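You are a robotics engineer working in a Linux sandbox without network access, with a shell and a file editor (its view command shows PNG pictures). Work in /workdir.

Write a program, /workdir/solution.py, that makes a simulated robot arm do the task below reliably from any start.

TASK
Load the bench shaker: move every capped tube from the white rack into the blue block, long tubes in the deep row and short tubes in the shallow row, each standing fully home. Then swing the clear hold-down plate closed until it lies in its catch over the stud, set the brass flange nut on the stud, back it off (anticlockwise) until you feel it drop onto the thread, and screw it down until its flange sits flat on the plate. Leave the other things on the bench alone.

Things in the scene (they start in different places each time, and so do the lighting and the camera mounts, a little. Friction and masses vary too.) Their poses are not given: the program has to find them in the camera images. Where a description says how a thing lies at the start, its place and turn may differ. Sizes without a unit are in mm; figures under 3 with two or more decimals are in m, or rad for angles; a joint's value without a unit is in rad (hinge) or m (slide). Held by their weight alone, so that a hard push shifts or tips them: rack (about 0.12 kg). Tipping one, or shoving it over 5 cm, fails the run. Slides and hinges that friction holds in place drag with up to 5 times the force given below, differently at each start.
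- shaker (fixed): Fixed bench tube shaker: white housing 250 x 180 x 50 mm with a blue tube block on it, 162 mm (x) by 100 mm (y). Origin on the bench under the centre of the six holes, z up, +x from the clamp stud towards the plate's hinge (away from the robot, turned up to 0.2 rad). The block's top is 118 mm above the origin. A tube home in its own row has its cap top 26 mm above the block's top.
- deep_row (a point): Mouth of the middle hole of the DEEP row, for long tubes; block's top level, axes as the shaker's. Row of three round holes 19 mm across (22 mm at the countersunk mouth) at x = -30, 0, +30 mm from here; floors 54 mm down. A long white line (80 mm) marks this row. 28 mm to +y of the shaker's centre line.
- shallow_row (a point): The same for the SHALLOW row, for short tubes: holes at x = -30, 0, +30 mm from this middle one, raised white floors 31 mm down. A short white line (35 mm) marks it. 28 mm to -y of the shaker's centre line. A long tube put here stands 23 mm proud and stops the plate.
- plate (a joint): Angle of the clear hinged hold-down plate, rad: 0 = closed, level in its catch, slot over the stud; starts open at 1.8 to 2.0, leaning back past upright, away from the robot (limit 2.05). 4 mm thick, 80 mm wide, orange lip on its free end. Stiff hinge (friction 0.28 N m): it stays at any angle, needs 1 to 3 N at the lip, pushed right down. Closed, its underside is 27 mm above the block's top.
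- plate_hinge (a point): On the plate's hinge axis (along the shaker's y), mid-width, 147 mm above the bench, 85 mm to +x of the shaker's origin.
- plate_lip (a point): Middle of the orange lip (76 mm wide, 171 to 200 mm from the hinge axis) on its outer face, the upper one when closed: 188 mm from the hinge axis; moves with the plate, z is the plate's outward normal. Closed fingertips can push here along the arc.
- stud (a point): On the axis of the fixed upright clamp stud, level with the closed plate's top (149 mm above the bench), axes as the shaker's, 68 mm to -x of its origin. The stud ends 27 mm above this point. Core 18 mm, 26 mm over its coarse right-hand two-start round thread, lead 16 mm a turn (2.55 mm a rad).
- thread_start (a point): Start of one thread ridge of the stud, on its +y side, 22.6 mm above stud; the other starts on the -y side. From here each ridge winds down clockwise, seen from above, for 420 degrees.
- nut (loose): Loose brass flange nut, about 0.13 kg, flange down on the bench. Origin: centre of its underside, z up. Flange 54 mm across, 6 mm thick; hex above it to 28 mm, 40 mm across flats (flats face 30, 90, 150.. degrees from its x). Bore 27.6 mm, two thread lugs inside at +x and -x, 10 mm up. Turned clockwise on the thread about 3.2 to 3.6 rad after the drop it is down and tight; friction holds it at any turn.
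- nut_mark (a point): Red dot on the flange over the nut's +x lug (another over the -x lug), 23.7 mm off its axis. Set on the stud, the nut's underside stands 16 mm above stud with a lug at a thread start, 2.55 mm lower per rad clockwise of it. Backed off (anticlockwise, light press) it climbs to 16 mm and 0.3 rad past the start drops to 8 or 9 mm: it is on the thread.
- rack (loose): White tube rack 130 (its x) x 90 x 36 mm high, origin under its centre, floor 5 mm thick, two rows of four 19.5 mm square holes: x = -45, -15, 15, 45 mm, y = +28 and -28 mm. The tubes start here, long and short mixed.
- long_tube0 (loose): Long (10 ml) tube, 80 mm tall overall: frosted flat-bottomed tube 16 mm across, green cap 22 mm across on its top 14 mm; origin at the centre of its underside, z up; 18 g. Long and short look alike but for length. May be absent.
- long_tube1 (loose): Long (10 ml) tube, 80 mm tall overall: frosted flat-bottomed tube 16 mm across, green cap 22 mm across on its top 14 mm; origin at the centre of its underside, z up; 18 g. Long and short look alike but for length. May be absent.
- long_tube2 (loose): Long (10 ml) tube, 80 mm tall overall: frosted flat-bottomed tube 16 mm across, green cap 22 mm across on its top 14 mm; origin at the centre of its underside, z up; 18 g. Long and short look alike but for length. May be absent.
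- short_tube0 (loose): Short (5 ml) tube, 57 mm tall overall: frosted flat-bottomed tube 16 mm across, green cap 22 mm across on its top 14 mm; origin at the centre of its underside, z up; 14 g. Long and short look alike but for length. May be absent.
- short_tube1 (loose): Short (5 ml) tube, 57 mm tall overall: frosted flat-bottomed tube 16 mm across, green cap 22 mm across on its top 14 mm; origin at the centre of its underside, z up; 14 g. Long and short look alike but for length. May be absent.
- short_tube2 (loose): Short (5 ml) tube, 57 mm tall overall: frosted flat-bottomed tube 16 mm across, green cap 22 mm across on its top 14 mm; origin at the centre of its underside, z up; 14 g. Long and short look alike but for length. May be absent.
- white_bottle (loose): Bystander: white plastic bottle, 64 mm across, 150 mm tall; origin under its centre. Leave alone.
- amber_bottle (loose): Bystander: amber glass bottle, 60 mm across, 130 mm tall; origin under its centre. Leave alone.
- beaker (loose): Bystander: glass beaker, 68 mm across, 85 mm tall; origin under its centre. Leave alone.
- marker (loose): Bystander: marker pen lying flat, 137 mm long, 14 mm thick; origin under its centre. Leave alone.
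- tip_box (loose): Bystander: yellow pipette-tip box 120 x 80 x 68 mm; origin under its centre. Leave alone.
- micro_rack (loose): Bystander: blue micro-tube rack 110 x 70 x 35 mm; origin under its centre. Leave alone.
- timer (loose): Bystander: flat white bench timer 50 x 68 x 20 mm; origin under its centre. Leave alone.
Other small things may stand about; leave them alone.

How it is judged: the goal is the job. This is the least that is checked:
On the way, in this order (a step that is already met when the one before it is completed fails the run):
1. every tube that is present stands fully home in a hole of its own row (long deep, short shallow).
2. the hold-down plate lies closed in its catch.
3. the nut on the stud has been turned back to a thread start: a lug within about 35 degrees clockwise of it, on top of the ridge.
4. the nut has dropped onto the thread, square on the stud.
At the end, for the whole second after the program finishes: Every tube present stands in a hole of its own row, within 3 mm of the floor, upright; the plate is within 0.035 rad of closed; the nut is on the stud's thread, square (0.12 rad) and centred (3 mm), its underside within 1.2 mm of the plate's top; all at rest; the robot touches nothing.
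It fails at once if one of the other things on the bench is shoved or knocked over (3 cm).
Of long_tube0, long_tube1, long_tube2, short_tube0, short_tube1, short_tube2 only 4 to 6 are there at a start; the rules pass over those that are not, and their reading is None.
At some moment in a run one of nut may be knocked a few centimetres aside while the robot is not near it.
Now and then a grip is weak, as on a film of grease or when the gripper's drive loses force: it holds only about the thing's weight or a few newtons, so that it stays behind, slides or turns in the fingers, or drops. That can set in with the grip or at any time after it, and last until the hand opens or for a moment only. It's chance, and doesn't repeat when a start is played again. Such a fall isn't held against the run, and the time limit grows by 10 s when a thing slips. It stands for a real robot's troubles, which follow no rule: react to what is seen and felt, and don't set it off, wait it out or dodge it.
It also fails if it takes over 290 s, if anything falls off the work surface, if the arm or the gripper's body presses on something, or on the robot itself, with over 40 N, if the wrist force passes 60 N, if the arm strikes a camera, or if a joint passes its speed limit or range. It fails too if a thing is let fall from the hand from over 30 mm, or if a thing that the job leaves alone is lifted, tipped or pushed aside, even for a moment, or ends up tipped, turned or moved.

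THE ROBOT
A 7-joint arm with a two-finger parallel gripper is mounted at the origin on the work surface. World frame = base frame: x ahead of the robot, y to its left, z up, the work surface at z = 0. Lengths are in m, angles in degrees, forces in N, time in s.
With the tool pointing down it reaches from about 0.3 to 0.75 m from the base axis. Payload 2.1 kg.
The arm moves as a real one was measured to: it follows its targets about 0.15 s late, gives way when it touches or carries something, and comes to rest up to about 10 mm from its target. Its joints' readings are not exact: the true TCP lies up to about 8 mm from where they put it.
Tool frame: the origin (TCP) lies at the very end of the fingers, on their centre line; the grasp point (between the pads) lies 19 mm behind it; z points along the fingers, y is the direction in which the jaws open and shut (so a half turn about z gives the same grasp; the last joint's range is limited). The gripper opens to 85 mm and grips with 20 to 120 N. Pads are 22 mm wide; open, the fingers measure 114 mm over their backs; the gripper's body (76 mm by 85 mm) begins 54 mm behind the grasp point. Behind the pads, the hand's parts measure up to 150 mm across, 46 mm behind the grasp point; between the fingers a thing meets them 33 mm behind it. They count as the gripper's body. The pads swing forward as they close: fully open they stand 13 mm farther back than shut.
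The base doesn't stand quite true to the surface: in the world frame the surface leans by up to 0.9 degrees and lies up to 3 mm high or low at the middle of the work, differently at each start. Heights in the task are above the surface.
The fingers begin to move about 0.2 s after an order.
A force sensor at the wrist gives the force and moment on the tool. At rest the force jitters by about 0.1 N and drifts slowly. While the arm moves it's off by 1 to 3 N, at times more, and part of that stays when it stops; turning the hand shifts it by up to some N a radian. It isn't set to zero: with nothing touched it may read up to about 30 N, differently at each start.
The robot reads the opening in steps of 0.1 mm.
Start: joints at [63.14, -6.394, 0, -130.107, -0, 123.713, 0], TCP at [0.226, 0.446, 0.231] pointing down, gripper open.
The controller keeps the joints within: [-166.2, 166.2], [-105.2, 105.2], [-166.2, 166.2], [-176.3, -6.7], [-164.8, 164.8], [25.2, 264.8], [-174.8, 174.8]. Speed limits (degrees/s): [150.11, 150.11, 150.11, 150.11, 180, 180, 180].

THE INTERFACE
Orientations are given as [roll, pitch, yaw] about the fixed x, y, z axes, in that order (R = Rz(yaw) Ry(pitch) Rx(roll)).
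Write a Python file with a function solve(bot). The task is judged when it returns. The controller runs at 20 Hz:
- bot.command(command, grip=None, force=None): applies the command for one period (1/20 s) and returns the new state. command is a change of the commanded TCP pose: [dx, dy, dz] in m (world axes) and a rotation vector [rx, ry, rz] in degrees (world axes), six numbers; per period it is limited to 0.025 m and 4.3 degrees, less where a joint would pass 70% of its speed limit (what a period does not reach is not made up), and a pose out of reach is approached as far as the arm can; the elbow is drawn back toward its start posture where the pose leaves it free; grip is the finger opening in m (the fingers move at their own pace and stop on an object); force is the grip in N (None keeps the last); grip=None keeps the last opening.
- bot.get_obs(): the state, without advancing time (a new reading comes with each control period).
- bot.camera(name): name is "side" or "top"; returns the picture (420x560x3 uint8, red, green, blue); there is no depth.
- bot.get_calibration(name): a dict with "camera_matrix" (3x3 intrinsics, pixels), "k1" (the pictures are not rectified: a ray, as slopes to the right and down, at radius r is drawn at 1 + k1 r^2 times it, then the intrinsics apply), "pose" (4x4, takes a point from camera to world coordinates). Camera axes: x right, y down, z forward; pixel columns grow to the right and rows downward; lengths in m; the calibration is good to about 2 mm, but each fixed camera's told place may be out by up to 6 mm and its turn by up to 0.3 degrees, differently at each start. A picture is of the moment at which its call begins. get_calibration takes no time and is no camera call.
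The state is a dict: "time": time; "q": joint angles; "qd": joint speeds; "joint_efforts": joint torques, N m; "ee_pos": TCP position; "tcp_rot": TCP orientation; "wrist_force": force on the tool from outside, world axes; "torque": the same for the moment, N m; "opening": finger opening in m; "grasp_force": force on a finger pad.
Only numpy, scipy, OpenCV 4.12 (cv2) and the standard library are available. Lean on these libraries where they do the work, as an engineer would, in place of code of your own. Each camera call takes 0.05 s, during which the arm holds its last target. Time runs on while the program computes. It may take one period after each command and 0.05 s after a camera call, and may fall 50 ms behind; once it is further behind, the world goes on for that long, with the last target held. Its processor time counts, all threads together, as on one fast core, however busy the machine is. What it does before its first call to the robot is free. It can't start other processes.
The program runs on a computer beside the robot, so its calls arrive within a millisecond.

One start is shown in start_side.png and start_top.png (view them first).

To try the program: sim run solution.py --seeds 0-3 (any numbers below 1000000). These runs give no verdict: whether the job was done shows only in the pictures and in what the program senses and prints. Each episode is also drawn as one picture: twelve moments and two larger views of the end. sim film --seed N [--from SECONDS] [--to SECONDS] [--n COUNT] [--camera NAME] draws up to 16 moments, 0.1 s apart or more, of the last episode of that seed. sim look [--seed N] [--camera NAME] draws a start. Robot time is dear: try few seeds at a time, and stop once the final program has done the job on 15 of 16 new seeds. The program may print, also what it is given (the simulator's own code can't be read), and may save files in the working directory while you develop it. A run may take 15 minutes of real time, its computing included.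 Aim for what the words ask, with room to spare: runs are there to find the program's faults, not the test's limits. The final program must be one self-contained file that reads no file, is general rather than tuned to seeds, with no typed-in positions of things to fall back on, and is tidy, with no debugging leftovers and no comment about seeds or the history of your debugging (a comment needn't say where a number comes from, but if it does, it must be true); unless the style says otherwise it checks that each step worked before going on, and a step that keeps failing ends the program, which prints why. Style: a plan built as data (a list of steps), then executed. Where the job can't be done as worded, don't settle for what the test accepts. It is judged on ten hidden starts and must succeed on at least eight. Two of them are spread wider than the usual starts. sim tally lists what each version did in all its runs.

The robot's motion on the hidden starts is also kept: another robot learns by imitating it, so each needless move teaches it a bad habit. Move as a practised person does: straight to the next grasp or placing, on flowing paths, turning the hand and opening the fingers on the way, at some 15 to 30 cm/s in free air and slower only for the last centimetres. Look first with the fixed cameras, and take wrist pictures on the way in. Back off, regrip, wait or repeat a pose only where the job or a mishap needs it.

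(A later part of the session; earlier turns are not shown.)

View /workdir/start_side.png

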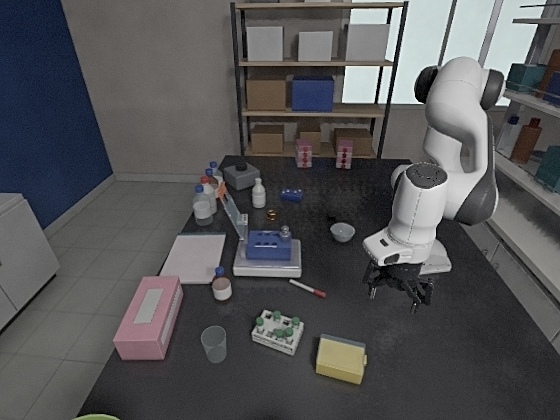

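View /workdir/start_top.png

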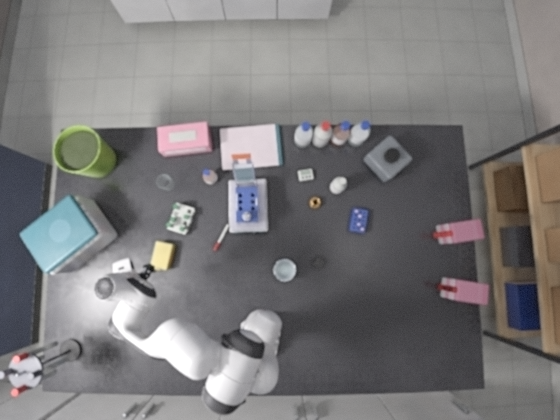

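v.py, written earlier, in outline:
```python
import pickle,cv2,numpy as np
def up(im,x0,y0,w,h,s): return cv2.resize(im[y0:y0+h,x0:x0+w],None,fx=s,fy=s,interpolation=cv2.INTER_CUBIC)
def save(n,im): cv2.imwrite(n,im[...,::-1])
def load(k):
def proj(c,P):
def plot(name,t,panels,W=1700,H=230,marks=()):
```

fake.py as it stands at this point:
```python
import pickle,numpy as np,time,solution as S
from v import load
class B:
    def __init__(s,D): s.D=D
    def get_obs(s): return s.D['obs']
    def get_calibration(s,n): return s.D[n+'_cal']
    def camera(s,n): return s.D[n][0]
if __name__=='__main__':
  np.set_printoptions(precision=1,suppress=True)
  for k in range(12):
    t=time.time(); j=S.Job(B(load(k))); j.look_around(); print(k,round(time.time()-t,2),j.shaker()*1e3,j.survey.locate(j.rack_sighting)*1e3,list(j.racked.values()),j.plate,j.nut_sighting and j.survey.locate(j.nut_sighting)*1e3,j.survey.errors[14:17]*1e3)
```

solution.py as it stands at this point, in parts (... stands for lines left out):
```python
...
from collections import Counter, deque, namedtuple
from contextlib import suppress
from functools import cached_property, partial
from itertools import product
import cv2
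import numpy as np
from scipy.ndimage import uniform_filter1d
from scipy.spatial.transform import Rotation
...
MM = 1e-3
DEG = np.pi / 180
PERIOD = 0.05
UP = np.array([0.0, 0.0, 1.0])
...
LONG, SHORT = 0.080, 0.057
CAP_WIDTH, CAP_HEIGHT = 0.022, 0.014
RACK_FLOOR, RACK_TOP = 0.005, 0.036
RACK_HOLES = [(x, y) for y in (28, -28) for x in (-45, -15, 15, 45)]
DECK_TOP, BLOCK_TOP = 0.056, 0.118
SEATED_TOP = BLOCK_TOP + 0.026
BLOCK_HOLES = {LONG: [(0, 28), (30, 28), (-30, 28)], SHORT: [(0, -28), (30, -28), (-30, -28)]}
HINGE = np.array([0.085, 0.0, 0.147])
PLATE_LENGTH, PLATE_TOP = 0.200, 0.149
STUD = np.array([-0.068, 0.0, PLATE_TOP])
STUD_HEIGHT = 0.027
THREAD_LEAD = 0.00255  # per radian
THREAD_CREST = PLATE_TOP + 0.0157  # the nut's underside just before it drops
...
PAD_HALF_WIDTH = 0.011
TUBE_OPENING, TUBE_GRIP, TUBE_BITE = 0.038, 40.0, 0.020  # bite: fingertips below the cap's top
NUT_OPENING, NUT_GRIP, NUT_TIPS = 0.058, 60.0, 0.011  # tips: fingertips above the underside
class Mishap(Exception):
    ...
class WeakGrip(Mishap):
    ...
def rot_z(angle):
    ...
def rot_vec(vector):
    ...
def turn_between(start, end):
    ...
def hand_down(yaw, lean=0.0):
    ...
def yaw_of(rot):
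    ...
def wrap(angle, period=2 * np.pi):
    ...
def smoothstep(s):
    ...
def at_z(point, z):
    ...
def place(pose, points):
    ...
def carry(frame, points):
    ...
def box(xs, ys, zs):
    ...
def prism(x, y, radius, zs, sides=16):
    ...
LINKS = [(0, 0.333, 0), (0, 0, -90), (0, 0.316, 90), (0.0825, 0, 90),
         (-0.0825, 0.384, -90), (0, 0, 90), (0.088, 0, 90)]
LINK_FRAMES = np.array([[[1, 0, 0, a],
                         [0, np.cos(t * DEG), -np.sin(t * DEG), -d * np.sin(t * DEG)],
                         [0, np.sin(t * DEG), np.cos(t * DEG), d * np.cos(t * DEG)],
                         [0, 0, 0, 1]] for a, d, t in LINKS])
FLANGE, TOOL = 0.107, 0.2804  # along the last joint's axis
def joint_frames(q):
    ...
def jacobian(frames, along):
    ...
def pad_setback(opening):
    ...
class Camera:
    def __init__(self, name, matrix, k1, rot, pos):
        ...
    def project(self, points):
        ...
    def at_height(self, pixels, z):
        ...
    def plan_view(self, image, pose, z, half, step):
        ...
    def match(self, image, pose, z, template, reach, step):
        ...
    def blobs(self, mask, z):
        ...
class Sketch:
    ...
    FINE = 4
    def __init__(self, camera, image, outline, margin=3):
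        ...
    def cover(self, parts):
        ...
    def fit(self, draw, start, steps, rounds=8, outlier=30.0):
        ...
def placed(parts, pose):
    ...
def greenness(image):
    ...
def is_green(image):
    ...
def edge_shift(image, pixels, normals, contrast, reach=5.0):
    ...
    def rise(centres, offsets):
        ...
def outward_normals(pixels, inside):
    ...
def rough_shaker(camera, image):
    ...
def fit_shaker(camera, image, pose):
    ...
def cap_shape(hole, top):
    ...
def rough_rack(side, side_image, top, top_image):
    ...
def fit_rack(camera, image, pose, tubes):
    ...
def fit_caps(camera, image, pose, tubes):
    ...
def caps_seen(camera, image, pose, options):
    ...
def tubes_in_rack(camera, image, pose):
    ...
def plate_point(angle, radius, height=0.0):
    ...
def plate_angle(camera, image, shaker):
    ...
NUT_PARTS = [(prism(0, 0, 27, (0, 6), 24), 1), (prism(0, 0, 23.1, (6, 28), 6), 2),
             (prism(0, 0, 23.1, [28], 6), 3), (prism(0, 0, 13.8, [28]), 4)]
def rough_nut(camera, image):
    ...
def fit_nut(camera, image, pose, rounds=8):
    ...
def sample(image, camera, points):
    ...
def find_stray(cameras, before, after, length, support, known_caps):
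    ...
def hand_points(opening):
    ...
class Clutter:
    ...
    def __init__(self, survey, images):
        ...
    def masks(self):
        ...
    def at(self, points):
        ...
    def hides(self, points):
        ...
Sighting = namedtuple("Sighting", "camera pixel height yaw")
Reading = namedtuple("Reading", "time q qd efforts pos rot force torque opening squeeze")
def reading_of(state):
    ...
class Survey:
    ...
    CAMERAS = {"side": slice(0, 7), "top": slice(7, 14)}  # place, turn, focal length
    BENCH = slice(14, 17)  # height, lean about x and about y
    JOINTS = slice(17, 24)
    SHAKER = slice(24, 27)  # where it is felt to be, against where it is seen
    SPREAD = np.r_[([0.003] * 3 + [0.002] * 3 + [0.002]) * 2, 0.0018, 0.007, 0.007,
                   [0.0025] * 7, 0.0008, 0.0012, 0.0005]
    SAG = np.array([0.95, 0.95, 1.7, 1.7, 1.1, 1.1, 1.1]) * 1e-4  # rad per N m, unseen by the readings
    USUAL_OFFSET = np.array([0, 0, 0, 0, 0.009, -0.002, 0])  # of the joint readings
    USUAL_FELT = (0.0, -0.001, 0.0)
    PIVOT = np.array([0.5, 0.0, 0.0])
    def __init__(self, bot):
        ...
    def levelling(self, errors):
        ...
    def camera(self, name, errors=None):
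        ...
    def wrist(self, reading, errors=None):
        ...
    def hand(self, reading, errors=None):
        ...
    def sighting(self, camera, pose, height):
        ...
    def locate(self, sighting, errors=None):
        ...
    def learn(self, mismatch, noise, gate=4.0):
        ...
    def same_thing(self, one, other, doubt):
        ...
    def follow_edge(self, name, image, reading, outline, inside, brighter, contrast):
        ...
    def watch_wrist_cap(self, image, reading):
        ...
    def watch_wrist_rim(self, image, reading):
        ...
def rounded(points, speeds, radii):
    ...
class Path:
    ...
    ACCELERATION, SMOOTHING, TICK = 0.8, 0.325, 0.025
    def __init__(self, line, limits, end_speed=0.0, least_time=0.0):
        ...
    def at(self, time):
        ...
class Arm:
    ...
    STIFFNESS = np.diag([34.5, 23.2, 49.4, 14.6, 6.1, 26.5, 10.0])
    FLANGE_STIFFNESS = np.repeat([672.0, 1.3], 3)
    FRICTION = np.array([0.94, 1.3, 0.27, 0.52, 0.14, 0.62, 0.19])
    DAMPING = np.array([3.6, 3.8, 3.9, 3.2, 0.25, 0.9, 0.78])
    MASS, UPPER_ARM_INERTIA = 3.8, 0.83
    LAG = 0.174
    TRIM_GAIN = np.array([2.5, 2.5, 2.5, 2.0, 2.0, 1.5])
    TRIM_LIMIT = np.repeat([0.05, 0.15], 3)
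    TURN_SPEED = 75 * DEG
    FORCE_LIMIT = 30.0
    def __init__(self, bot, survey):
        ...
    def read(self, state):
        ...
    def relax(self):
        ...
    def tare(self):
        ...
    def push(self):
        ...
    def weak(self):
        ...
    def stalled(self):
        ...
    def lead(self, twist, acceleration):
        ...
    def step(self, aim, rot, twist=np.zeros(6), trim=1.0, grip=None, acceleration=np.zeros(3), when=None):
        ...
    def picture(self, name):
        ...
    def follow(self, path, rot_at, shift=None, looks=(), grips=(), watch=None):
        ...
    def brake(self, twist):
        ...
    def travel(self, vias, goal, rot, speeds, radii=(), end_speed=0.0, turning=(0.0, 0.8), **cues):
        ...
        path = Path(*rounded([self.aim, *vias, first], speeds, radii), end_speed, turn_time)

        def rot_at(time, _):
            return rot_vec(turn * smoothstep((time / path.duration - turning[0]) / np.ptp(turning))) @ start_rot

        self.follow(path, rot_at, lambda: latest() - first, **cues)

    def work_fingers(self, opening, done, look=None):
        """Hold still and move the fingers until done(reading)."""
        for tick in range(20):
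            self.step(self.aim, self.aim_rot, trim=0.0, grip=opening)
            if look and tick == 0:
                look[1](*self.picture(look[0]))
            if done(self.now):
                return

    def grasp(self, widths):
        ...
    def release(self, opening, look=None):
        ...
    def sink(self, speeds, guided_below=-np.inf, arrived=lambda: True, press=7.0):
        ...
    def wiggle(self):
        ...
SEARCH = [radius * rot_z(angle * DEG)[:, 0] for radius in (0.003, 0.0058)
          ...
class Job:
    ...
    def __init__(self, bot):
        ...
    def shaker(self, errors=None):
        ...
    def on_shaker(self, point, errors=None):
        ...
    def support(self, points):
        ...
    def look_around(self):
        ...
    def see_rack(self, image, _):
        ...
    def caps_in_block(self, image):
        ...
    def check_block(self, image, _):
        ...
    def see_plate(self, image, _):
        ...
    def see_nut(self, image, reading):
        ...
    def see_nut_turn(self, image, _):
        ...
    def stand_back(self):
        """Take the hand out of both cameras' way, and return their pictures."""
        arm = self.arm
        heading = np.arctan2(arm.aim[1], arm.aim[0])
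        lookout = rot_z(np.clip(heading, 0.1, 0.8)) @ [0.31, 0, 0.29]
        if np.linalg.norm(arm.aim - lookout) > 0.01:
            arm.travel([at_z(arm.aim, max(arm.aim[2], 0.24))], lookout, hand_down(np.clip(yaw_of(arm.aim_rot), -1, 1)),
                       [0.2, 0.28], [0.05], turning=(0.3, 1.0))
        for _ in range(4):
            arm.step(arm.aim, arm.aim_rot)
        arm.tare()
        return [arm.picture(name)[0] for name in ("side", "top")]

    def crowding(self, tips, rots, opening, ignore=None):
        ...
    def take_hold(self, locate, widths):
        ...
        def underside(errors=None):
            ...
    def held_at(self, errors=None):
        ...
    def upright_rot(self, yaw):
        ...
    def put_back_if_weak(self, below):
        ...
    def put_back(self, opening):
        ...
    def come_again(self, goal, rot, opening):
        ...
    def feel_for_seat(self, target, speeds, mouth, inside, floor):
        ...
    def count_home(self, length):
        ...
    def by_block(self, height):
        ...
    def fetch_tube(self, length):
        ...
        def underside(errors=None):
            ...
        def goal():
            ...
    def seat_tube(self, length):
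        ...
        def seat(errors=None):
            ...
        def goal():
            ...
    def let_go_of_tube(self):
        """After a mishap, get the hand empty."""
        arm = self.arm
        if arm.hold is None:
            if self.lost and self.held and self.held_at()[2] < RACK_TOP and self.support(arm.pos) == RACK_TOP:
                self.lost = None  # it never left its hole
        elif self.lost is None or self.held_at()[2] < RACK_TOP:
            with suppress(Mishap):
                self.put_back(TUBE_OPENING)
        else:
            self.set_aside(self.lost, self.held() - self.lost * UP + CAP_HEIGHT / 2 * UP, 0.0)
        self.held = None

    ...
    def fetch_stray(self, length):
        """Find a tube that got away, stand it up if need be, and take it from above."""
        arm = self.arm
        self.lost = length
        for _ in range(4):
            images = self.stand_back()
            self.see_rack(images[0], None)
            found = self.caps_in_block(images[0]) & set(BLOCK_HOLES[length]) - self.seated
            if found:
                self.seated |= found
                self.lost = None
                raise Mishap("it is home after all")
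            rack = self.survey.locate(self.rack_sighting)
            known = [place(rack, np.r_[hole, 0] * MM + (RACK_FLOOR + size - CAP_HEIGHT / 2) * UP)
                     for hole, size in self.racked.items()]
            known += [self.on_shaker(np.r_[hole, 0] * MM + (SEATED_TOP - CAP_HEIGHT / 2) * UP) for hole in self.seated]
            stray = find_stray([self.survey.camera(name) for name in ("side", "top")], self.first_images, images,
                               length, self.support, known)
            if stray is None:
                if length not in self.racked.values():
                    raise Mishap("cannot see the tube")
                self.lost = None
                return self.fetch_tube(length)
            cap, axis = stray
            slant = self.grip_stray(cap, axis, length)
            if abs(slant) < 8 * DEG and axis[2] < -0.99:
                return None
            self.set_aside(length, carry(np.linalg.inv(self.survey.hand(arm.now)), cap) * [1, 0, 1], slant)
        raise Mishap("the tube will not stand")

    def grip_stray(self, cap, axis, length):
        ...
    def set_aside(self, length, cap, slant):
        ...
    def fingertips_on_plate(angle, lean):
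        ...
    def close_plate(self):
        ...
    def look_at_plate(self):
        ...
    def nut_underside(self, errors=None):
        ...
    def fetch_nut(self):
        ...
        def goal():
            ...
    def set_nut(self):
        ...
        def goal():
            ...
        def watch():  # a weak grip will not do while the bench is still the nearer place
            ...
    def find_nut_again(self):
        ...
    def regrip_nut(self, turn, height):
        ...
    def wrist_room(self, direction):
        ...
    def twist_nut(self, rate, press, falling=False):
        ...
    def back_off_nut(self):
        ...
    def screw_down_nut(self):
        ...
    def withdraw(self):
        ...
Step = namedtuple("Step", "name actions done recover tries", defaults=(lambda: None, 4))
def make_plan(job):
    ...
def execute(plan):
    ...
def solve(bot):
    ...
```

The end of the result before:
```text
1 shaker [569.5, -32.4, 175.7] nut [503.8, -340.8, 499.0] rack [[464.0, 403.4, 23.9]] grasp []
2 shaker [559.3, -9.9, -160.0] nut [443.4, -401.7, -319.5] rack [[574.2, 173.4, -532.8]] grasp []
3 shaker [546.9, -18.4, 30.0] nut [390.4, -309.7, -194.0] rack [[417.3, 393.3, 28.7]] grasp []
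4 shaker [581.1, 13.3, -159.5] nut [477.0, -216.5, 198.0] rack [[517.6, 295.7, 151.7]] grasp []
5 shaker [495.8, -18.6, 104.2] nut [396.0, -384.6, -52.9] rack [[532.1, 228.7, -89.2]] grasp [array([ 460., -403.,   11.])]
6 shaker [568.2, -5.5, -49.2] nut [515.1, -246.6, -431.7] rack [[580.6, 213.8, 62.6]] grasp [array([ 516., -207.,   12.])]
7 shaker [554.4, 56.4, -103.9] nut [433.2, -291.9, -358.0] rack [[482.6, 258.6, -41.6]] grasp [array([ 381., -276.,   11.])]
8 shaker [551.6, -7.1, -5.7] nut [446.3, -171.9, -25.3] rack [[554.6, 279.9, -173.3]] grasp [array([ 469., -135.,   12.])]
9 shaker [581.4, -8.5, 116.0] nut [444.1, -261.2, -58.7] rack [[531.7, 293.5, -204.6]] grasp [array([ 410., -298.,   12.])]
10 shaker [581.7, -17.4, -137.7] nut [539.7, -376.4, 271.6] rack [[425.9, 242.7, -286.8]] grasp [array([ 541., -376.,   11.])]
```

```bash
cd /workdir && cat t14.py | head -40; python3 - <<'E'
from v import *
import solution as S
for s in range(5,11):
    D=pickle.load(open(f'd/run{s}.pkl','rb'))
    c=D['cal']['top']; p=np.array(c['pose']); cam=S.Camera('top',np.array(c['camera_matrix'],float),c['k1'],p[:3,:3],p[:3,3])
    last=None; out=[]
    for n,o,im in D['P']:
        if n=='top':
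            r=S.rough_nut(cam,np.float32(im))
            k=None if r is None else tuple(np.round(r[:2]*1e3))
            if k is None or last is None or np.hypot(k[0]-last[0],k[1]-last[1])>8: out.append((round(o['time'],1),k and (int(k[0]),int(k[1]))))
            if k: last=k
    print(s,out)
E
```

```text
from fake import *
from v import *
from solution import *
o=[]
def job_of(D):
    d={'obs':D['P'][0][1]}
    for n,ob,im in D['P'][:2]: d[n]=[im]; d[n+'_cal']=D['cal'][n]
    j=Job(B(d)); j.look_around(); return j
if __name__=='__main__':
  for k in (1,2,3,4):
    D=pickle.load(open(f'd/run{k}.pkl','rb')); j=job_of(D); t=[n[2] for n in D['N'] if n[0]=='MISHAP' and 'home' in n[4][0]][0]
    side=[p for p in D['P'] if p[0]=='side' and p[1]['time']>t-.4]; row=[]
    for p in (side[0],side[-1]):
        im=np.float32(p[2]); c=j.survey.camera('side'); u=c.project(j.on_shaker([0,0,.13])).astype(int)
        a=up(p[2],u[0]-30,u[1]-20,60,40,8)
        for h in BLOCK_HOLES[LONG]+BLOCK_HOLES[SHORT]:
            w=c.project(j.on_shaker(np.r_[h,137]*MM))-u+[30.5,20.5]; cv2.circle(a,(w*8).astype(int),2,(255,0,0),-1)
        row+=[a,np.dstack([up(np.clip(greenness(im)*5+60,0,255).astype('u1'),u[0]-30,u[1]-20,60,40,8)]*3)]
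        print(k,j.caps_in_block(im),[im[tuple(c.project(j.on_shaker(np.r_[h,137]*MM)).round().astype(int)[::-1])] for h in [(0,28),(0,-28)]])
    o.append(np.hstack(row))
  save('d/a0.png',np.vstack(o))
5 [(0.1, (397, -383)), (30.4, (460, -399)), (44.2, None), (44.5, None), (44.8, None), (48.1, None)]
6 [(0.1, (511, -248)), (9.2, (512, -208)), (48.6, None), (48.9, None), (49.2, None), (53.9, None)]
7 [(0.1, (429, -294)), (15.1, (379, -279)), (42.2, None), (42.5, None), (42.8, None), (46.0, None)]
8 [(0.1, (448, -172)), (29.4, (468, -140)), (43.2, None), (43.5, None), (43.8, None), (49.1, None)]
9 [(0.1, (449, -260)), (49.6, (417, -294)), (51.4, None), (51.7, None), (52.0, None), (55.0, None)]
10 [(0.1, (539, -376)), (38.5, None), (38.8, None), (39.1, None), (42.4, None)]
```

```bash
cd /workdir && cat > drop_h.py <<'E'
# development only: lay a tube down gently somewhere, then let the program recover it
_seat=Job.seat_tube; _n=[0]
def seat_tube(self,length):
    if not self.lost and _n[0]<len(SPOTS) and self.count_home(LONG)+self.count_home(SHORT)==_n[0]:
        kind,x,y,yaw=SPOTS[_n[0]]; _n[0]+=1; arm=self.arm
        p=self.on_shaker([x,y,0]) if kind=='s' else place(self.survey.locate(self.rack_sighting),[x,y,0])
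        p=at_z(p,self.support(p)+0.008); rot=hand_down(yaw*DEG,32*DEG*np.sign(1))
        g=p-rot@self.held(); hi=max(g[2]+0.04,0.26 if kind=='s' else 0.17)
        self.lost=length
        arm.travel([at_z(arm.aim,hi),at_z(g,hi)],g,rot,[0.25,0.25,0.15],[0.04,0.04],turning=(.3,.9))
        arm.release(0.05); print('laid at',_r(p))
        raise Mishap('test')
    return _seat(self,length)
Job.seat_tube=seat_tube
_mp=make_plan
def make_plan(job): return _mp(job)[:len(SPOTS)]
E
cat > drop.sh <<'E'
#!/bin/bash
(cat solution.py; echo "TAG='drop'; SPOTS=$2"; cat hook.py drop_h.py rec.py) > e7.py
sim run e7.py --seeds $1 | grep -v -E "printed"
E
chmod +x drop.sh; ./drop.sh 8 "[('s',-0.06,0.16,0),('s',0.0,0.15,60)]"
```

```text
seed 8: ran (44.39 s, 0.44 s of it while the program computed)
  peaks (forces smoothed over 0.04 s; joint_speed as a share of its limit): {'wrist_N': 4.76, 'joint_speed': 0.7}
    laid at [493.4, 153.3, 8.0]
      t=6.45 move long tube 1: test
      stray ([408.5, 219.8, 11.0], [0.99, -0.16, -0.05])
      stray ([379.0, 321.5, 73.0], [-0.0, -0.0, -1.0])
      t=33.34 move long tube 2: it slipped out of the fingers
      stray None
    The shaker is loaded and clamped.
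    saved d/drop8.pkl
seed 8 drawn, picture: /workdir/pics/film_54_8.png
1 run
```

View /workdir/pics/film_54_8.png

```bash
cd /workdir && cat > ev.py <<'E'
from v import *
import sys
D=pickle.load(open(sys.argv[1],'rb'))
for n in D['N']:
    if n[0] not in('learn','follow_edge'): print('%.1f-%.1f cpu %.2f'%n[1:4],n[0],n[4])
L=D['L']; qd=np.abs([l['qd'] for l in L])/[150,150,150,150,180,180,180]; i=qd.max(1).argmax(); print('max qd',L[i]['time'],qd[i].round(2))
E
python3 ev.py d/drop8.pkl
```

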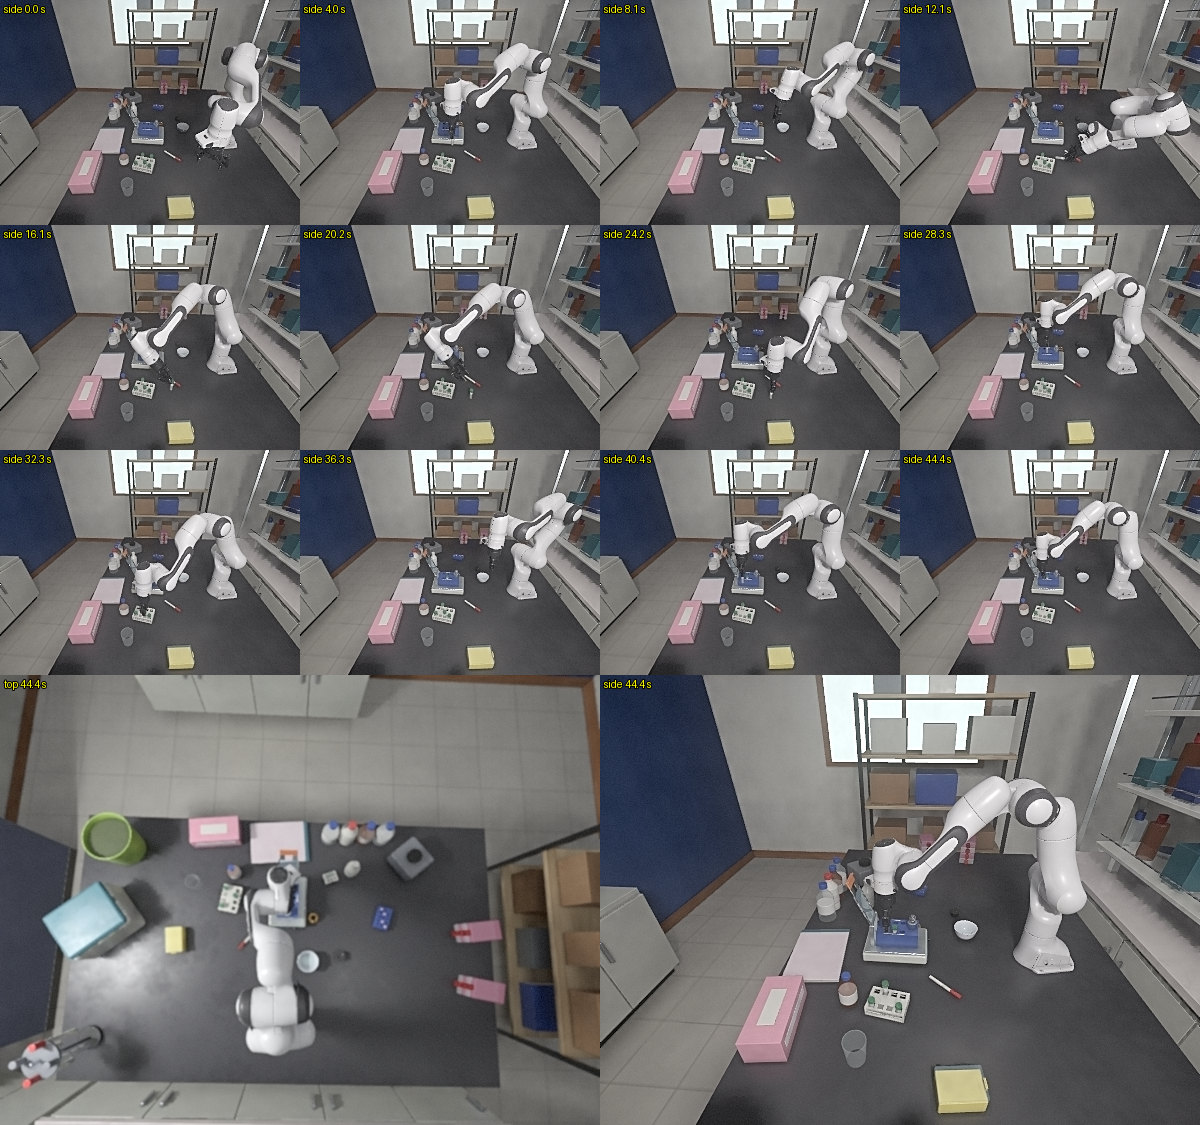

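```text
0.1-0.1 cpu 0.01 see_nut None
0.1-0.1 cpu 0.02 see_nut_turn None
0.0-0.1 cpu 0.23 look_around ({(-45, -28): 0.08, (-15, 28): 0.08, (15, -28): 0.08, (45, 28): 0.057, (-45, 28): 0.057}, np.float64(1.9958811206015543), [551.6, -7.1, -5.7], [446.3, -171.9, -25.3])
2.5-2.9 cpu 0.02 take_hold (19.8, [-0.1, 0.0, 59.1], 0.2)
0.1-2.9 cpu 0.21 fetch_tube None
0.0-6.5 cpu 0.00 MISHAP ('test',)
6.5-8.9 cpu 0.14 stand_back None
8.9-8.9 cpu 0.02 see_rack (4, [554.7, 279.9, -173.2])
12.1-12.6 cpu 0.02 take_hold (19.2, [45.1, -0.0, 48.2], -0.1)
8.9-12.6 cpu 0.37 grip_stray None
17.1-18.2 cpu 0.06 sink (True, [-0.3, -1.6, 4.9])
12.6-19.5 cpu 0.51 set_aside None
19.5-21.9 cpu 0.15 stand_back None
21.9-21.9 cpu 0.02 see_rack (4, [554.8, 279.8, -174.4])
24.8-25.3 cpu 0.02 take_hold (19.8, [0.5, 0.0, 61.2], 0.1)
21.9-25.3 cpu 0.40 grip_stray None
6.5-25.3 cpu 1.77 fetch_tube None
28.1-29.6 cpu 0.08 sink (True, [-0.1, 0.1, 4.3])
28.1-29.6 cpu 0.08 feel_for_seat (True, [1.4, 27.8, 64.5])
29.7-29.7 cpu 0.02 see_rack (4, [554.9, 280.2, -174.0])
25.3-29.9 cpu 0.36 seat_tube None
32.4-32.7 cpu 0.02 take_hold (19.8, [0.0, 0.0, 59.9], 0.9)
29.9-32.7 cpu 0.23 fetch_tube None
0.0-33.3 cpu 0.00 MISHAP ('it slipped out of the fingers',)
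33.5-36.0 cpu 0.18 stand_back None
36.0-36.0 cpu 0.03 see_rack (4, [555.3, 280.7, -174.9])
38.4-38.7 cpu 0.01 take_hold (19.8, [1.1, 0.0, 60.9], 1.9)
36.0-38.7 cpu 0.24 fetch_tube None
33.5-38.7 cpu 0.51 fetch_tube None
41.3-42.8 cpu 0.09 sink (True, [-0.5, -0.2, 7.0])
41.3-42.8 cpu 0.09 feel_for_seat (True, [30.8, 26.7, 64.5])
42.9-42.9 cpu 0.02 see_rack (3, [554.9, 281.8, -181.1])
38.7-43.1 cpu 0.42 seat_tube None
max qd 7.25 [0.06 0.24 0.06 0.18 0.7  0.   0.7 ]
```

```bash
cd /workdir && sim film --seed 8 --from 9 --to 19 --n 12 --camera side | tail -1; python3 - <<'E'
from v import *
import solution as S
D=pickle.load(open('d/drop8.pkl','rb'))
for l in D['L'][100:800:10]:
    f=S.joint_frames(np.radians(l['q'])); print('%.1f'%l['time'],np.round(l['q']),'elbow',f[3,:3,3].round(2),'wrist',f[5,:3,3].round(2),'err',np.round(l['err'][:3]*1e3),np.round(l['err'][3:]*57.3))
E
```

```text
picture: /workdir/pics/part_2_8.png
5.4 [   6.   -7.    7. -156.  -60.  172.   74.] elbow [0.04 0.02 0.66] wrist [0.3  0.08 0.37] err [-1.  3. -6.] [1. 1. 1.]
5.9 [   2.    5.   11. -147. -111.  172.  121.] elbow [0.11 0.02 0.64] wrist [0.35 0.08 0.34] err [  4.  -1. -13.] [ 0. -1.  0.]
6.4 [   1.    8.   12. -145. -117.  171.  127.] elbow [0.13 0.02 0.63] wrist [0.36 0.08 0.33] err [ 3. -1.  3.] [ 1. -1. -1.]
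6.9 [   1.    5.   12. -146. -114.  172.  124.] elbow [0.11 0.02 0.64] wrist [0.36 0.08 0.34] err [-3. -0. -3.] [ 0.  0. -0.]
7.4 [   5.  -11.    8. -158.  -61.  174.   71.] elbow [0.02 0.01 0.66] wrist [0.29 0.07 0.38] err [ 1.  3. 10.] [ 1. -0. -0.]
7.9 [  30.  -32.   -9. -156.  -17.  142.   33.] elbow [-0.08 -0.06  0.64] wrist [0.25 0.09 0.49] err [ 3. -2.  1.] [-1.  1.  0.]
8.4 [  31.  -45.  -10. -155.   -9.  114.   26.] elbow [-0.13 -0.1   0.61] wrist [0.22 0.06 0.56] err [-6. -3.  6.] [-0. -0. -0.]
9.2 [  28.  -45.   -9. -153.   -6.  107.   24.] elbow [-0.14 -0.09  0.61] wrist [0.22 0.06 0.58] err [-1.  1.  0.] [-0. -1.  1.]
9.7 [  26.  -46.   -3. -157.   -6.  116.   29.] elbow [-0.15 -0.08  0.61] wrist [0.2  0.08 0.55] err [1. 2. 0.] [ 0. -0.  1.]
10.2 [  20.  -33.   15. -162.  -15.  148.   52.] elbow [-0.11 -0.02  0.64] wrist [0.2  0.15 0.46] err [ 1.  7. -2.] [0. 1. 2.]
10.7 [ -21.  -30.   60. -165.  -42.  178.   92.] elbow [-0.09  0.11  0.63] wrist [0.2  0.16 0.37] err [ -7. -10. -17.] [-3. -0.  1.]
11.2 [ -51.  -58.  102. -165.  -35.  201.  110.] elbow [-0.11  0.27  0.49] wrist [0.2  0.16 0.27] err [5. 6. 1.] [ 2.  0. -1.]
11.7 [ -60.  -62.  109. -160.  -31.  206.  109.] elbow [-0.08  0.29  0.46] wrist [0.22 0.16 0.24] err [-2.  3.  6.] [ 1. -0. -1.]
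12.2 [ -63.  -62.  112. -159.  -28.  206.  107.] elbow [-0.07  0.3   0.45] wrist [0.23 0.16 0.23] err [2. 1. 1.] [-0. -0.  0.]
12.7 [ -63.  -60.  112. -160.  -26.  206.  107.] elbow [-0.06  0.29  0.46] wrist [0.22 0.16 0.23] err [0. 0. 0.] [-0. -0.  0.]
13.2 [ -63.  -56.  111. -161.  -25.  205.  104.] elbow [-0.06  0.28  0.48] wrist [0.22 0.16 0.24] err [ 4. -1.  1.] [-2. -1.  1.]
13.7 [ -58.  -51.  104. -163.  -25.  201.   98.] elbow [-0.07  0.26  0.52] wrist [0.22 0.16 0.27] err [ 0. -1. -0.] [-0. -0.  0.]
14.2 [ -52.  -39.   92. -163.  -30.  192.   91.] elbow [-0.06  0.21  0.58] wrist [0.22 0.16 0.31] err [-0. -1. -1.] [0. 1. 0.]
14.7 [ -18.  -10.   50. -158.  -18.  169.   62.] elbow [0.02 0.06 0.65] wrist [0.26 0.16 0.36] err [ 2. -9.  4.] [-3.  0. -0.]
15.2 [  -4.   -5.   33. -139.    2.  135.   40.] elbow [0.05 0.04 0.65] wrist [0.34 0.2  0.44] err [-7. 10. -4.] [ 4.  3. -2.]
15.7 [   0.   14.   28. -119.   12.  111.   37.] elbow [0.15 0.04 0.62] wrist [0.44 0.22 0.43] err [-2.  2.  2.] [ 1.  0. -1.]
16.1 [   4.   26.   25. -108.   17.  100.   37.] elbow [0.2  0.05 0.59] wrist [0.49 0.23 0.4 ] err [-0.  1. -0.] [ 0. -0. -1.]
16.6 [   6.   28.   22. -108.   19.  102.   35.] elbow [0.21 0.05 0.57] wrist [0.5  0.23 0.37] err [ 1. -0. -3.] [-0. -0. -0.]
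17.1 [   8.   31.   20. -108.   19.  105.   34.] elbow [0.22 0.06 0.56] wrist [0.5  0.23 0.34] err [0. 0. 0.] [ 0.  0. -0.]
17.6 [  10.   31.   18. -108.   20.  106.   34.] elbow [0.22 0.06 0.56] wrist [0.5  0.23 0.33] err [ 1.  0. -0.] [0. 0. 0.]
18.1 [  11.   32.   17. -108.   20.  106.   33.] elbow [0.23 0.07 0.56] wrist [0.5  0.23 0.33] err [ 0.  0. -0.] [0. 0. 0.]
18.6 [  11.   32.   16. -108.   20.  106.   33.] elbow [0.23 0.07 0.56] wrist [0.5  0.23 0.33] err [-1.  1.  1.] [0. 0. 0.]
19.1 [  12.   32.   15. -105.   20.  103.   33.] elbow [0.23 0.07 0.56] wrist [0.51 0.23 0.34] err [-2.  1.  1.] [ 0. -0.  0.]
19.6 [  12.   32.   14. -101.   20.   99.   33.] elbow [0.23 0.07 0.56] wrist [0.53 0.22 0.36] err [-0. -3. -0.] [-0. -0.  0.]
20.1 [  12.   27.   13. -100.   21.   94.   35.] elbow [0.21 0.06 0.58] wrist [0.53 0.22 0.41] err [ 1.  1. -1.] [-0. -0.  0.]
20.6 [  12.   10.   13. -109.   20.   93.   37.] elbow [0.13 0.05 0.63] wrist [0.47 0.21 0.52] err [ 2. -0. -3.] [ 0. -1.  0.]
21.1 [  16.  -28.   13. -142.   15.  105.   39.] elbow [-0.08 -0.    0.65] wrist [0.27 0.16 0.57] err [ 1. -1.  0.] [-1. -0.  1.]
21.6 [  21.  -49.   13. -155.    9.  108.   44.] elbow [-0.18 -0.05  0.6 ] wrist [0.16 0.14 0.57] err [1. 5. 1.] [-0.  1.  0.]
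22.4 [  24.  -43.   11. -152.    7.  108.   45.] elbow [-0.15 -0.05  0.62] wrist [0.18 0.15 0.57] err [-1. -1.  2.] [ 1. -0. -1.]
22.9 [  28.  -24.   11. -143.    5.  121.   44.] elbow [-0.05 -0.01  0.65] wrist [0.25 0.21 0.53] err [ 0.  2. -2.] [ 0.  0. -0.]
23.4 [  29.   -5.   11. -136.    1.  133.   42.] elbow [0.04 0.04 0.65] wrist [0.3  0.26 0.46] err [ 1. -0.  0.] [-1.  1.  1.]
23.9 [  31.    5.    9. -138.   -1.  143.   41.] elbow [0.09 0.07 0.64] wrist [0.31 0.26 0.39] err [-1. -1. -0.] [-0.  0.  0.]
24.4 [  33.    9.    7. -138.   -2.  147.   42.] elbow [0.1  0.08 0.63] wrist [0.31 0.26 0.36] err [ 0. -1.  0.] [-0. -0.  0.]
24.9 [  34.   10.    6. -138.   -2.  149.   42.] elbow [0.11 0.08 0.63] wrist [0.31 0.26 0.35] err [ 1. -0. -0.] [-0. -0.  0.]
25.4 [  35.   10.    6. -138.   -2.  149.   42.] elbow [0.11 0.08 0.63] wrist [0.31 0.26 0.35] err [ 0. -0.  0.] [ 0.  0. -0.]
25.9 [  35.    4.    5. -137.   -1.  141.   42.] elbow [0.08 0.06 0.64] wrist [0.31 0.26 0.4 ] err [-0.  1. -0.] [0. 0. 0.]
26.4 [  35.   -6.    2. -132.   -0.  125.   37.] elbow [0.04 0.03 0.66] wrist [0.33 0.25 0.5 ] err [-1.  3.  1.] [ 0. -0.  0.]
26.9 [  29.   -5.   -6. -127.   -0.  123.   22.] elbow [0.05 0.02 0.65] wrist [0.39 0.16 0.52] err [ 2. -1. -1.] [-1. -0. -1.]
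27.6 [  18.    2.  -13. -119.    0.  121.    5.] elbow [0.09 0.01 0.65] wrist [0.46 0.04 0.52] err [ 2. -1.  0.] [-0. -0.  0.]
28.1 [  15.    5.  -13. -122.    1.  127.    2.] elbow [0.11 0.01 0.64] wrist [0.47 0.02 0.48] err [-3.  1.  2.] [0. 0. 1.]
28.6 [  13.    6.  -11. -123.    1.  130.    2.] elbow [0.12 0.01 0.64] wrist [0.46 0.02 0.46] err [-0.  1.  1.] [ 0. -0.  1.]
29.1 [  11.    9.   -9. -125.    2.  134.    1.] elbow [0.13 0.01 0.63] wrist [0.46 0.02 0.43] err [-0.  0.  1.] [-0.  0.  0.]
29.6 [  10.   11.   -8. -125.    2.  136.    1.] elbow [0.14 0.01 0.63] wrist [0.47 0.02 0.41] err [-0.  0.  1.] [ 0. -0.  0.]
30.1 [   9.   11.   -7. -125.    2.  136.    1.] elbow [0.14 0.01 0.63] wrist [0.47 0.02 0.41] err [ 0. -1.  1.] [-0. -0. -0.]
30.6 [   9.    7.   -5. -123.    1.  131.    2.] elbow [0.12 0.01 0.64] wrist [0.46 0.03 0.45] err [ 1. -3.  2.] [-0. -0. -1.]
31.1 [  14.    9.    1. -120.   -1.  129.   19.] elbow [0.13 0.03 0.63] wrist [0.46 0.12 0.45] err [ 1.  2. -3.] [1. 0. 0.]
31.8 [  25.   21.    4. -109.   -3.  130.   39.] elbow [0.17 0.08 0.6 ] wrist [0.47 0.26 0.42] err [1. 3. 1.] [ 1. -0. -0.]
32.3 [  26.   27.    4. -109.   -3.  137.   41.] elbow [0.19 0.1  0.58] wrist [0.47 0.27 0.35] err [-1. -1. -0.] [-0. -0. -0.]
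32.8 [  26.   28.    4. -109.   -3.  137.   41.] elbow [0.19 0.1  0.57] wrist [0.47 0.27 0.35] err [-0. -0. -0.] [-0.  0.  0.]
33.3 [  26.   24.    4. -109.   -2.  133.   41.] elbow [0.18 0.09 0.59] wrist [0.47 0.27 0.39] err [-0. -1. -0.] [-0. -0.  0.]
33.8 [  26.   19.    4. -107.   -2.  126.   40.] elbow [0.16 0.09 0.6 ] wrist [0.47 0.27 0.45] err [-0. -1. -1.] [0. 0. 0.]
34.3 [  26.   11.    4. -107.   -1.  118.   39.] elbow [0.13 0.07 0.63] wrist [0.45 0.26 0.52] err [ 2.  2. -0.] [ 0. -0. -0.]
34.8 [  27.  -11.    3. -129.    0.  119.   39.] elbow [0.02 0.01 0.66] wrist [0.35 0.2  0.55] err [-2. -1. -1.] [ 0.  0. -0.]
35.3 [  28.  -37.    2. -149.    1.  113.   38.] elbow [-0.11 -0.05  0.64] wrist [0.23 0.13 0.57] err [-1.  0. -0.] [ 0.  0. -0.]
35.8 [  28.  -46.    2. -154.    1.  109.   38.] elbow [-0.15 -0.08  0.61] wrist [0.19 0.11 0.57] err [-0.  2.  1.] [0. 0. 0.]
36.5 [  28.  -42.    2. -152.    1.  109.   38.] elbow [-0.13 -0.07  0.62] wrist [0.21 0.12 0.57] err [0. 2. 2.] [ 1. -1. -0.]
37.0 [  28.  -18.    2. -141.    1.  123.   38.] elbow [-0.02 -0.01  0.66] wrist [0.3  0.17 0.52] err [ 1.  1. -2.] [-0. -0. -0.]
37.6 [  28.   12.    2. -117.   -0.  130.   39.] elbow [0.13 0.07 0.63] wrist [0.43 0.25 0.45] err [ 2. -2.  1.] [-1. -0. -0.]
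38.2 [  28.   26.    2. -110.   -1.  137.   40.] elbow [0.18 0.1  0.58] wrist [0.47 0.27 0.37] err [ 1. -2.  1.] [-1.  0. -0.]
38.7 [  28.   27.    2. -110.   -1.  138.   40.] elbow [0.19 0.11 0.58] wrist [0.47 0.27 0.35] err [ 1. -1. -0.] [-0. -0. -0.]
39.2 [  28.   26.    1. -110.   -1.  136.   40.] elbow [0.19 0.1  0.58] wrist [0.47 0.27 0.37] err [-1. -1.  1.] [-0.  0. -0.]
39.7 [  28.   17.    1. -106.   -1.  123.   39.] elbow [0.15 0.08 0.61] wrist [0.47 0.26 0.47] err [0. 1. 0.] [ 0. -0.  0.]
40.2 [  22.   10.   -2. -109.    1.  119.   24.] elbow [0.13 0.05 0.63] wrist [0.48 0.17 0.52] err [ 0. -0. -1.] [-1. -0. -0.]
40.8 [  12.    7.   -8. -113.    2.  120.    3.] elbow [0.12 0.01 0.64] wrist [0.49 0.04 0.52] err [ 0. -3.  1.] [-1.  0. -0.]
41.3 [  10.   10.   -8. -116.    2.  126.    2.] elbow [0.13 0.01 0.63] wrist [0.49 0.02 0.48] err [-1. -1.  1.] [-0.  0.  1.]
```

```bash
cd /workdir && python3 - <<'E'
s=open('solution.py').read()
def rep(a,b,n=1):
    global s
    assert s.count(a)==n,(a,s.count(a)); s=s.replace(a,b)
rep("""            if self.lost and self.held and self.held_at()[2] < RACK_TOP and self.support(arm.pos) == RACK_TOP:
                self.lost = None  # it never left its hole
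""","""            if self.lost and self.held and self.support(arm.pos) == RACK_TOP:
                arm.rest(0.4)
                rack = self.survey.locate(self.rack_sighting)
                if tubes_in_rack(self.survey.camera("side"), arm.picture("side")[0], rack) == self.racked:
                    self.lost = None  # it is back in its hole
""")
rep("""        for _ in range(4):
            arm.step(arm.aim, arm.aim_rot)
""","""        arm.rest(0.2)
""")
rep("""    def work_fingers(""","""    def rest(self, time):
        for _ in range(round(time / PERIOD)):
            self.step(self.aim, self.aim_rot)

    def work_fingers(""")
open('solution.py','w').write(s)
s=open('drop_h.py').read()
rep("self.support(p)+0.008); rot=hand_down(yaw*DEG,32*DEG*np.sign(1))","self.support(p)+0.018); rot=hand_down(yaw*DEG,-25*DEG)")
rep("arm.release(0.05); print('laid at',_r(p))","arm.release(0.036); print('laid at',_r(p)); arm.travel([],arm.aim+0.06*UP,rot,[0.2])")
open('drop_h.py','w').write(s)
E
python3 - <<'E'
from fake import *
import solution as S, pickle
for s in range(12):
    d=pickle.load(open(f'd/start{s}.pkl','rb')); j=S.Job(B(d)); j.look_around()
    t=S.tubes_in_rack(j.survey.camera('top'),j.first_images[1],j.survey.locate(j.rack_sighting))
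    print(s,len(j.racked),set(t)==set(j.racked),t==j.racked,len(t))
E
./drop.sh 9 "[('s',-0.03,0.074,0)]"; ./drop.sh 10 "[('r',-0.05,0.0,-15)]"
```

```text
0 5 True True 5
1 4 True True 4
2 5 True True 5
3 6 False False 5
4 5 True False 5
5 4 True True 4
6 6 False False 5
7 5 True True 5
8 5 True True 5
9 6 True True 6
10 4 True True 4
11 5 True True 5
seed 9: ran (17.91 s, 0.06 s of it while the program computed)
  peaks (forces smoothed over 0.04 s; joint_speed as a share of its limit): {'wrist_N': 9.99, 'joint_speed': 0.53}
    laid at [543.2, 59.2, 74.0]
      t=7.16 move long tube 1: test
      stray None
    The shaker is loaded and clamped.
    saved d/drop9.pkl
seed 9 drawn, picture: /workdir/pics/film_55_9.png
1 run
seed 10: ran (64.33 s, 1.02 s of it while the program computed)
  peaks (forces smoothed over 0.04 s; joint_speed as a share of its limit): {'wrist_N': 35.17, 'joint_speed': 0.71}
    laid at [378.0, 256.7, 54.0]
      t=5.81 move long tube 1: test
      stray ([455.9, 239.3, 47.0], [-0.0, -1.0, -0.05])
      t=11.51 move long tube 1: the hand met something hard
      stray ([456.0, 239.3, 47.0], [-0.0, -1.0, -0.05])
      t=16.50 move long tube 1: the hand met something hard
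      stray ([456.0, 239.0, 47.0], [-0.0, -1.0, -0.05])
      t=21.77 move long tube 1: the hand met something hard
      stray ([470.3, 240.0, 57.1], [-0.96, -0.05, -0.26])
      stray ([556.1, 195.2, 11.0], [1.0, 0.05, -0.05])
      stray ([608.8, 271.4, 11.0], [-0.41, -0.91, -0.05])
      t=55.38 move long tube 1: the fingers closed to 11 mm
      stray ([608.6, 271.5, 11.0], [-0.41, -0.91, -0.05])
      t=62.96 move long tube 1: the fingers closed to 11 mm
    Giving up: could not move long tube 1 in 6 tries.
    saved d/drop10.pkl
seed 10 drawn, picture: /workdir/pics/film_56_10.png
1 run
```

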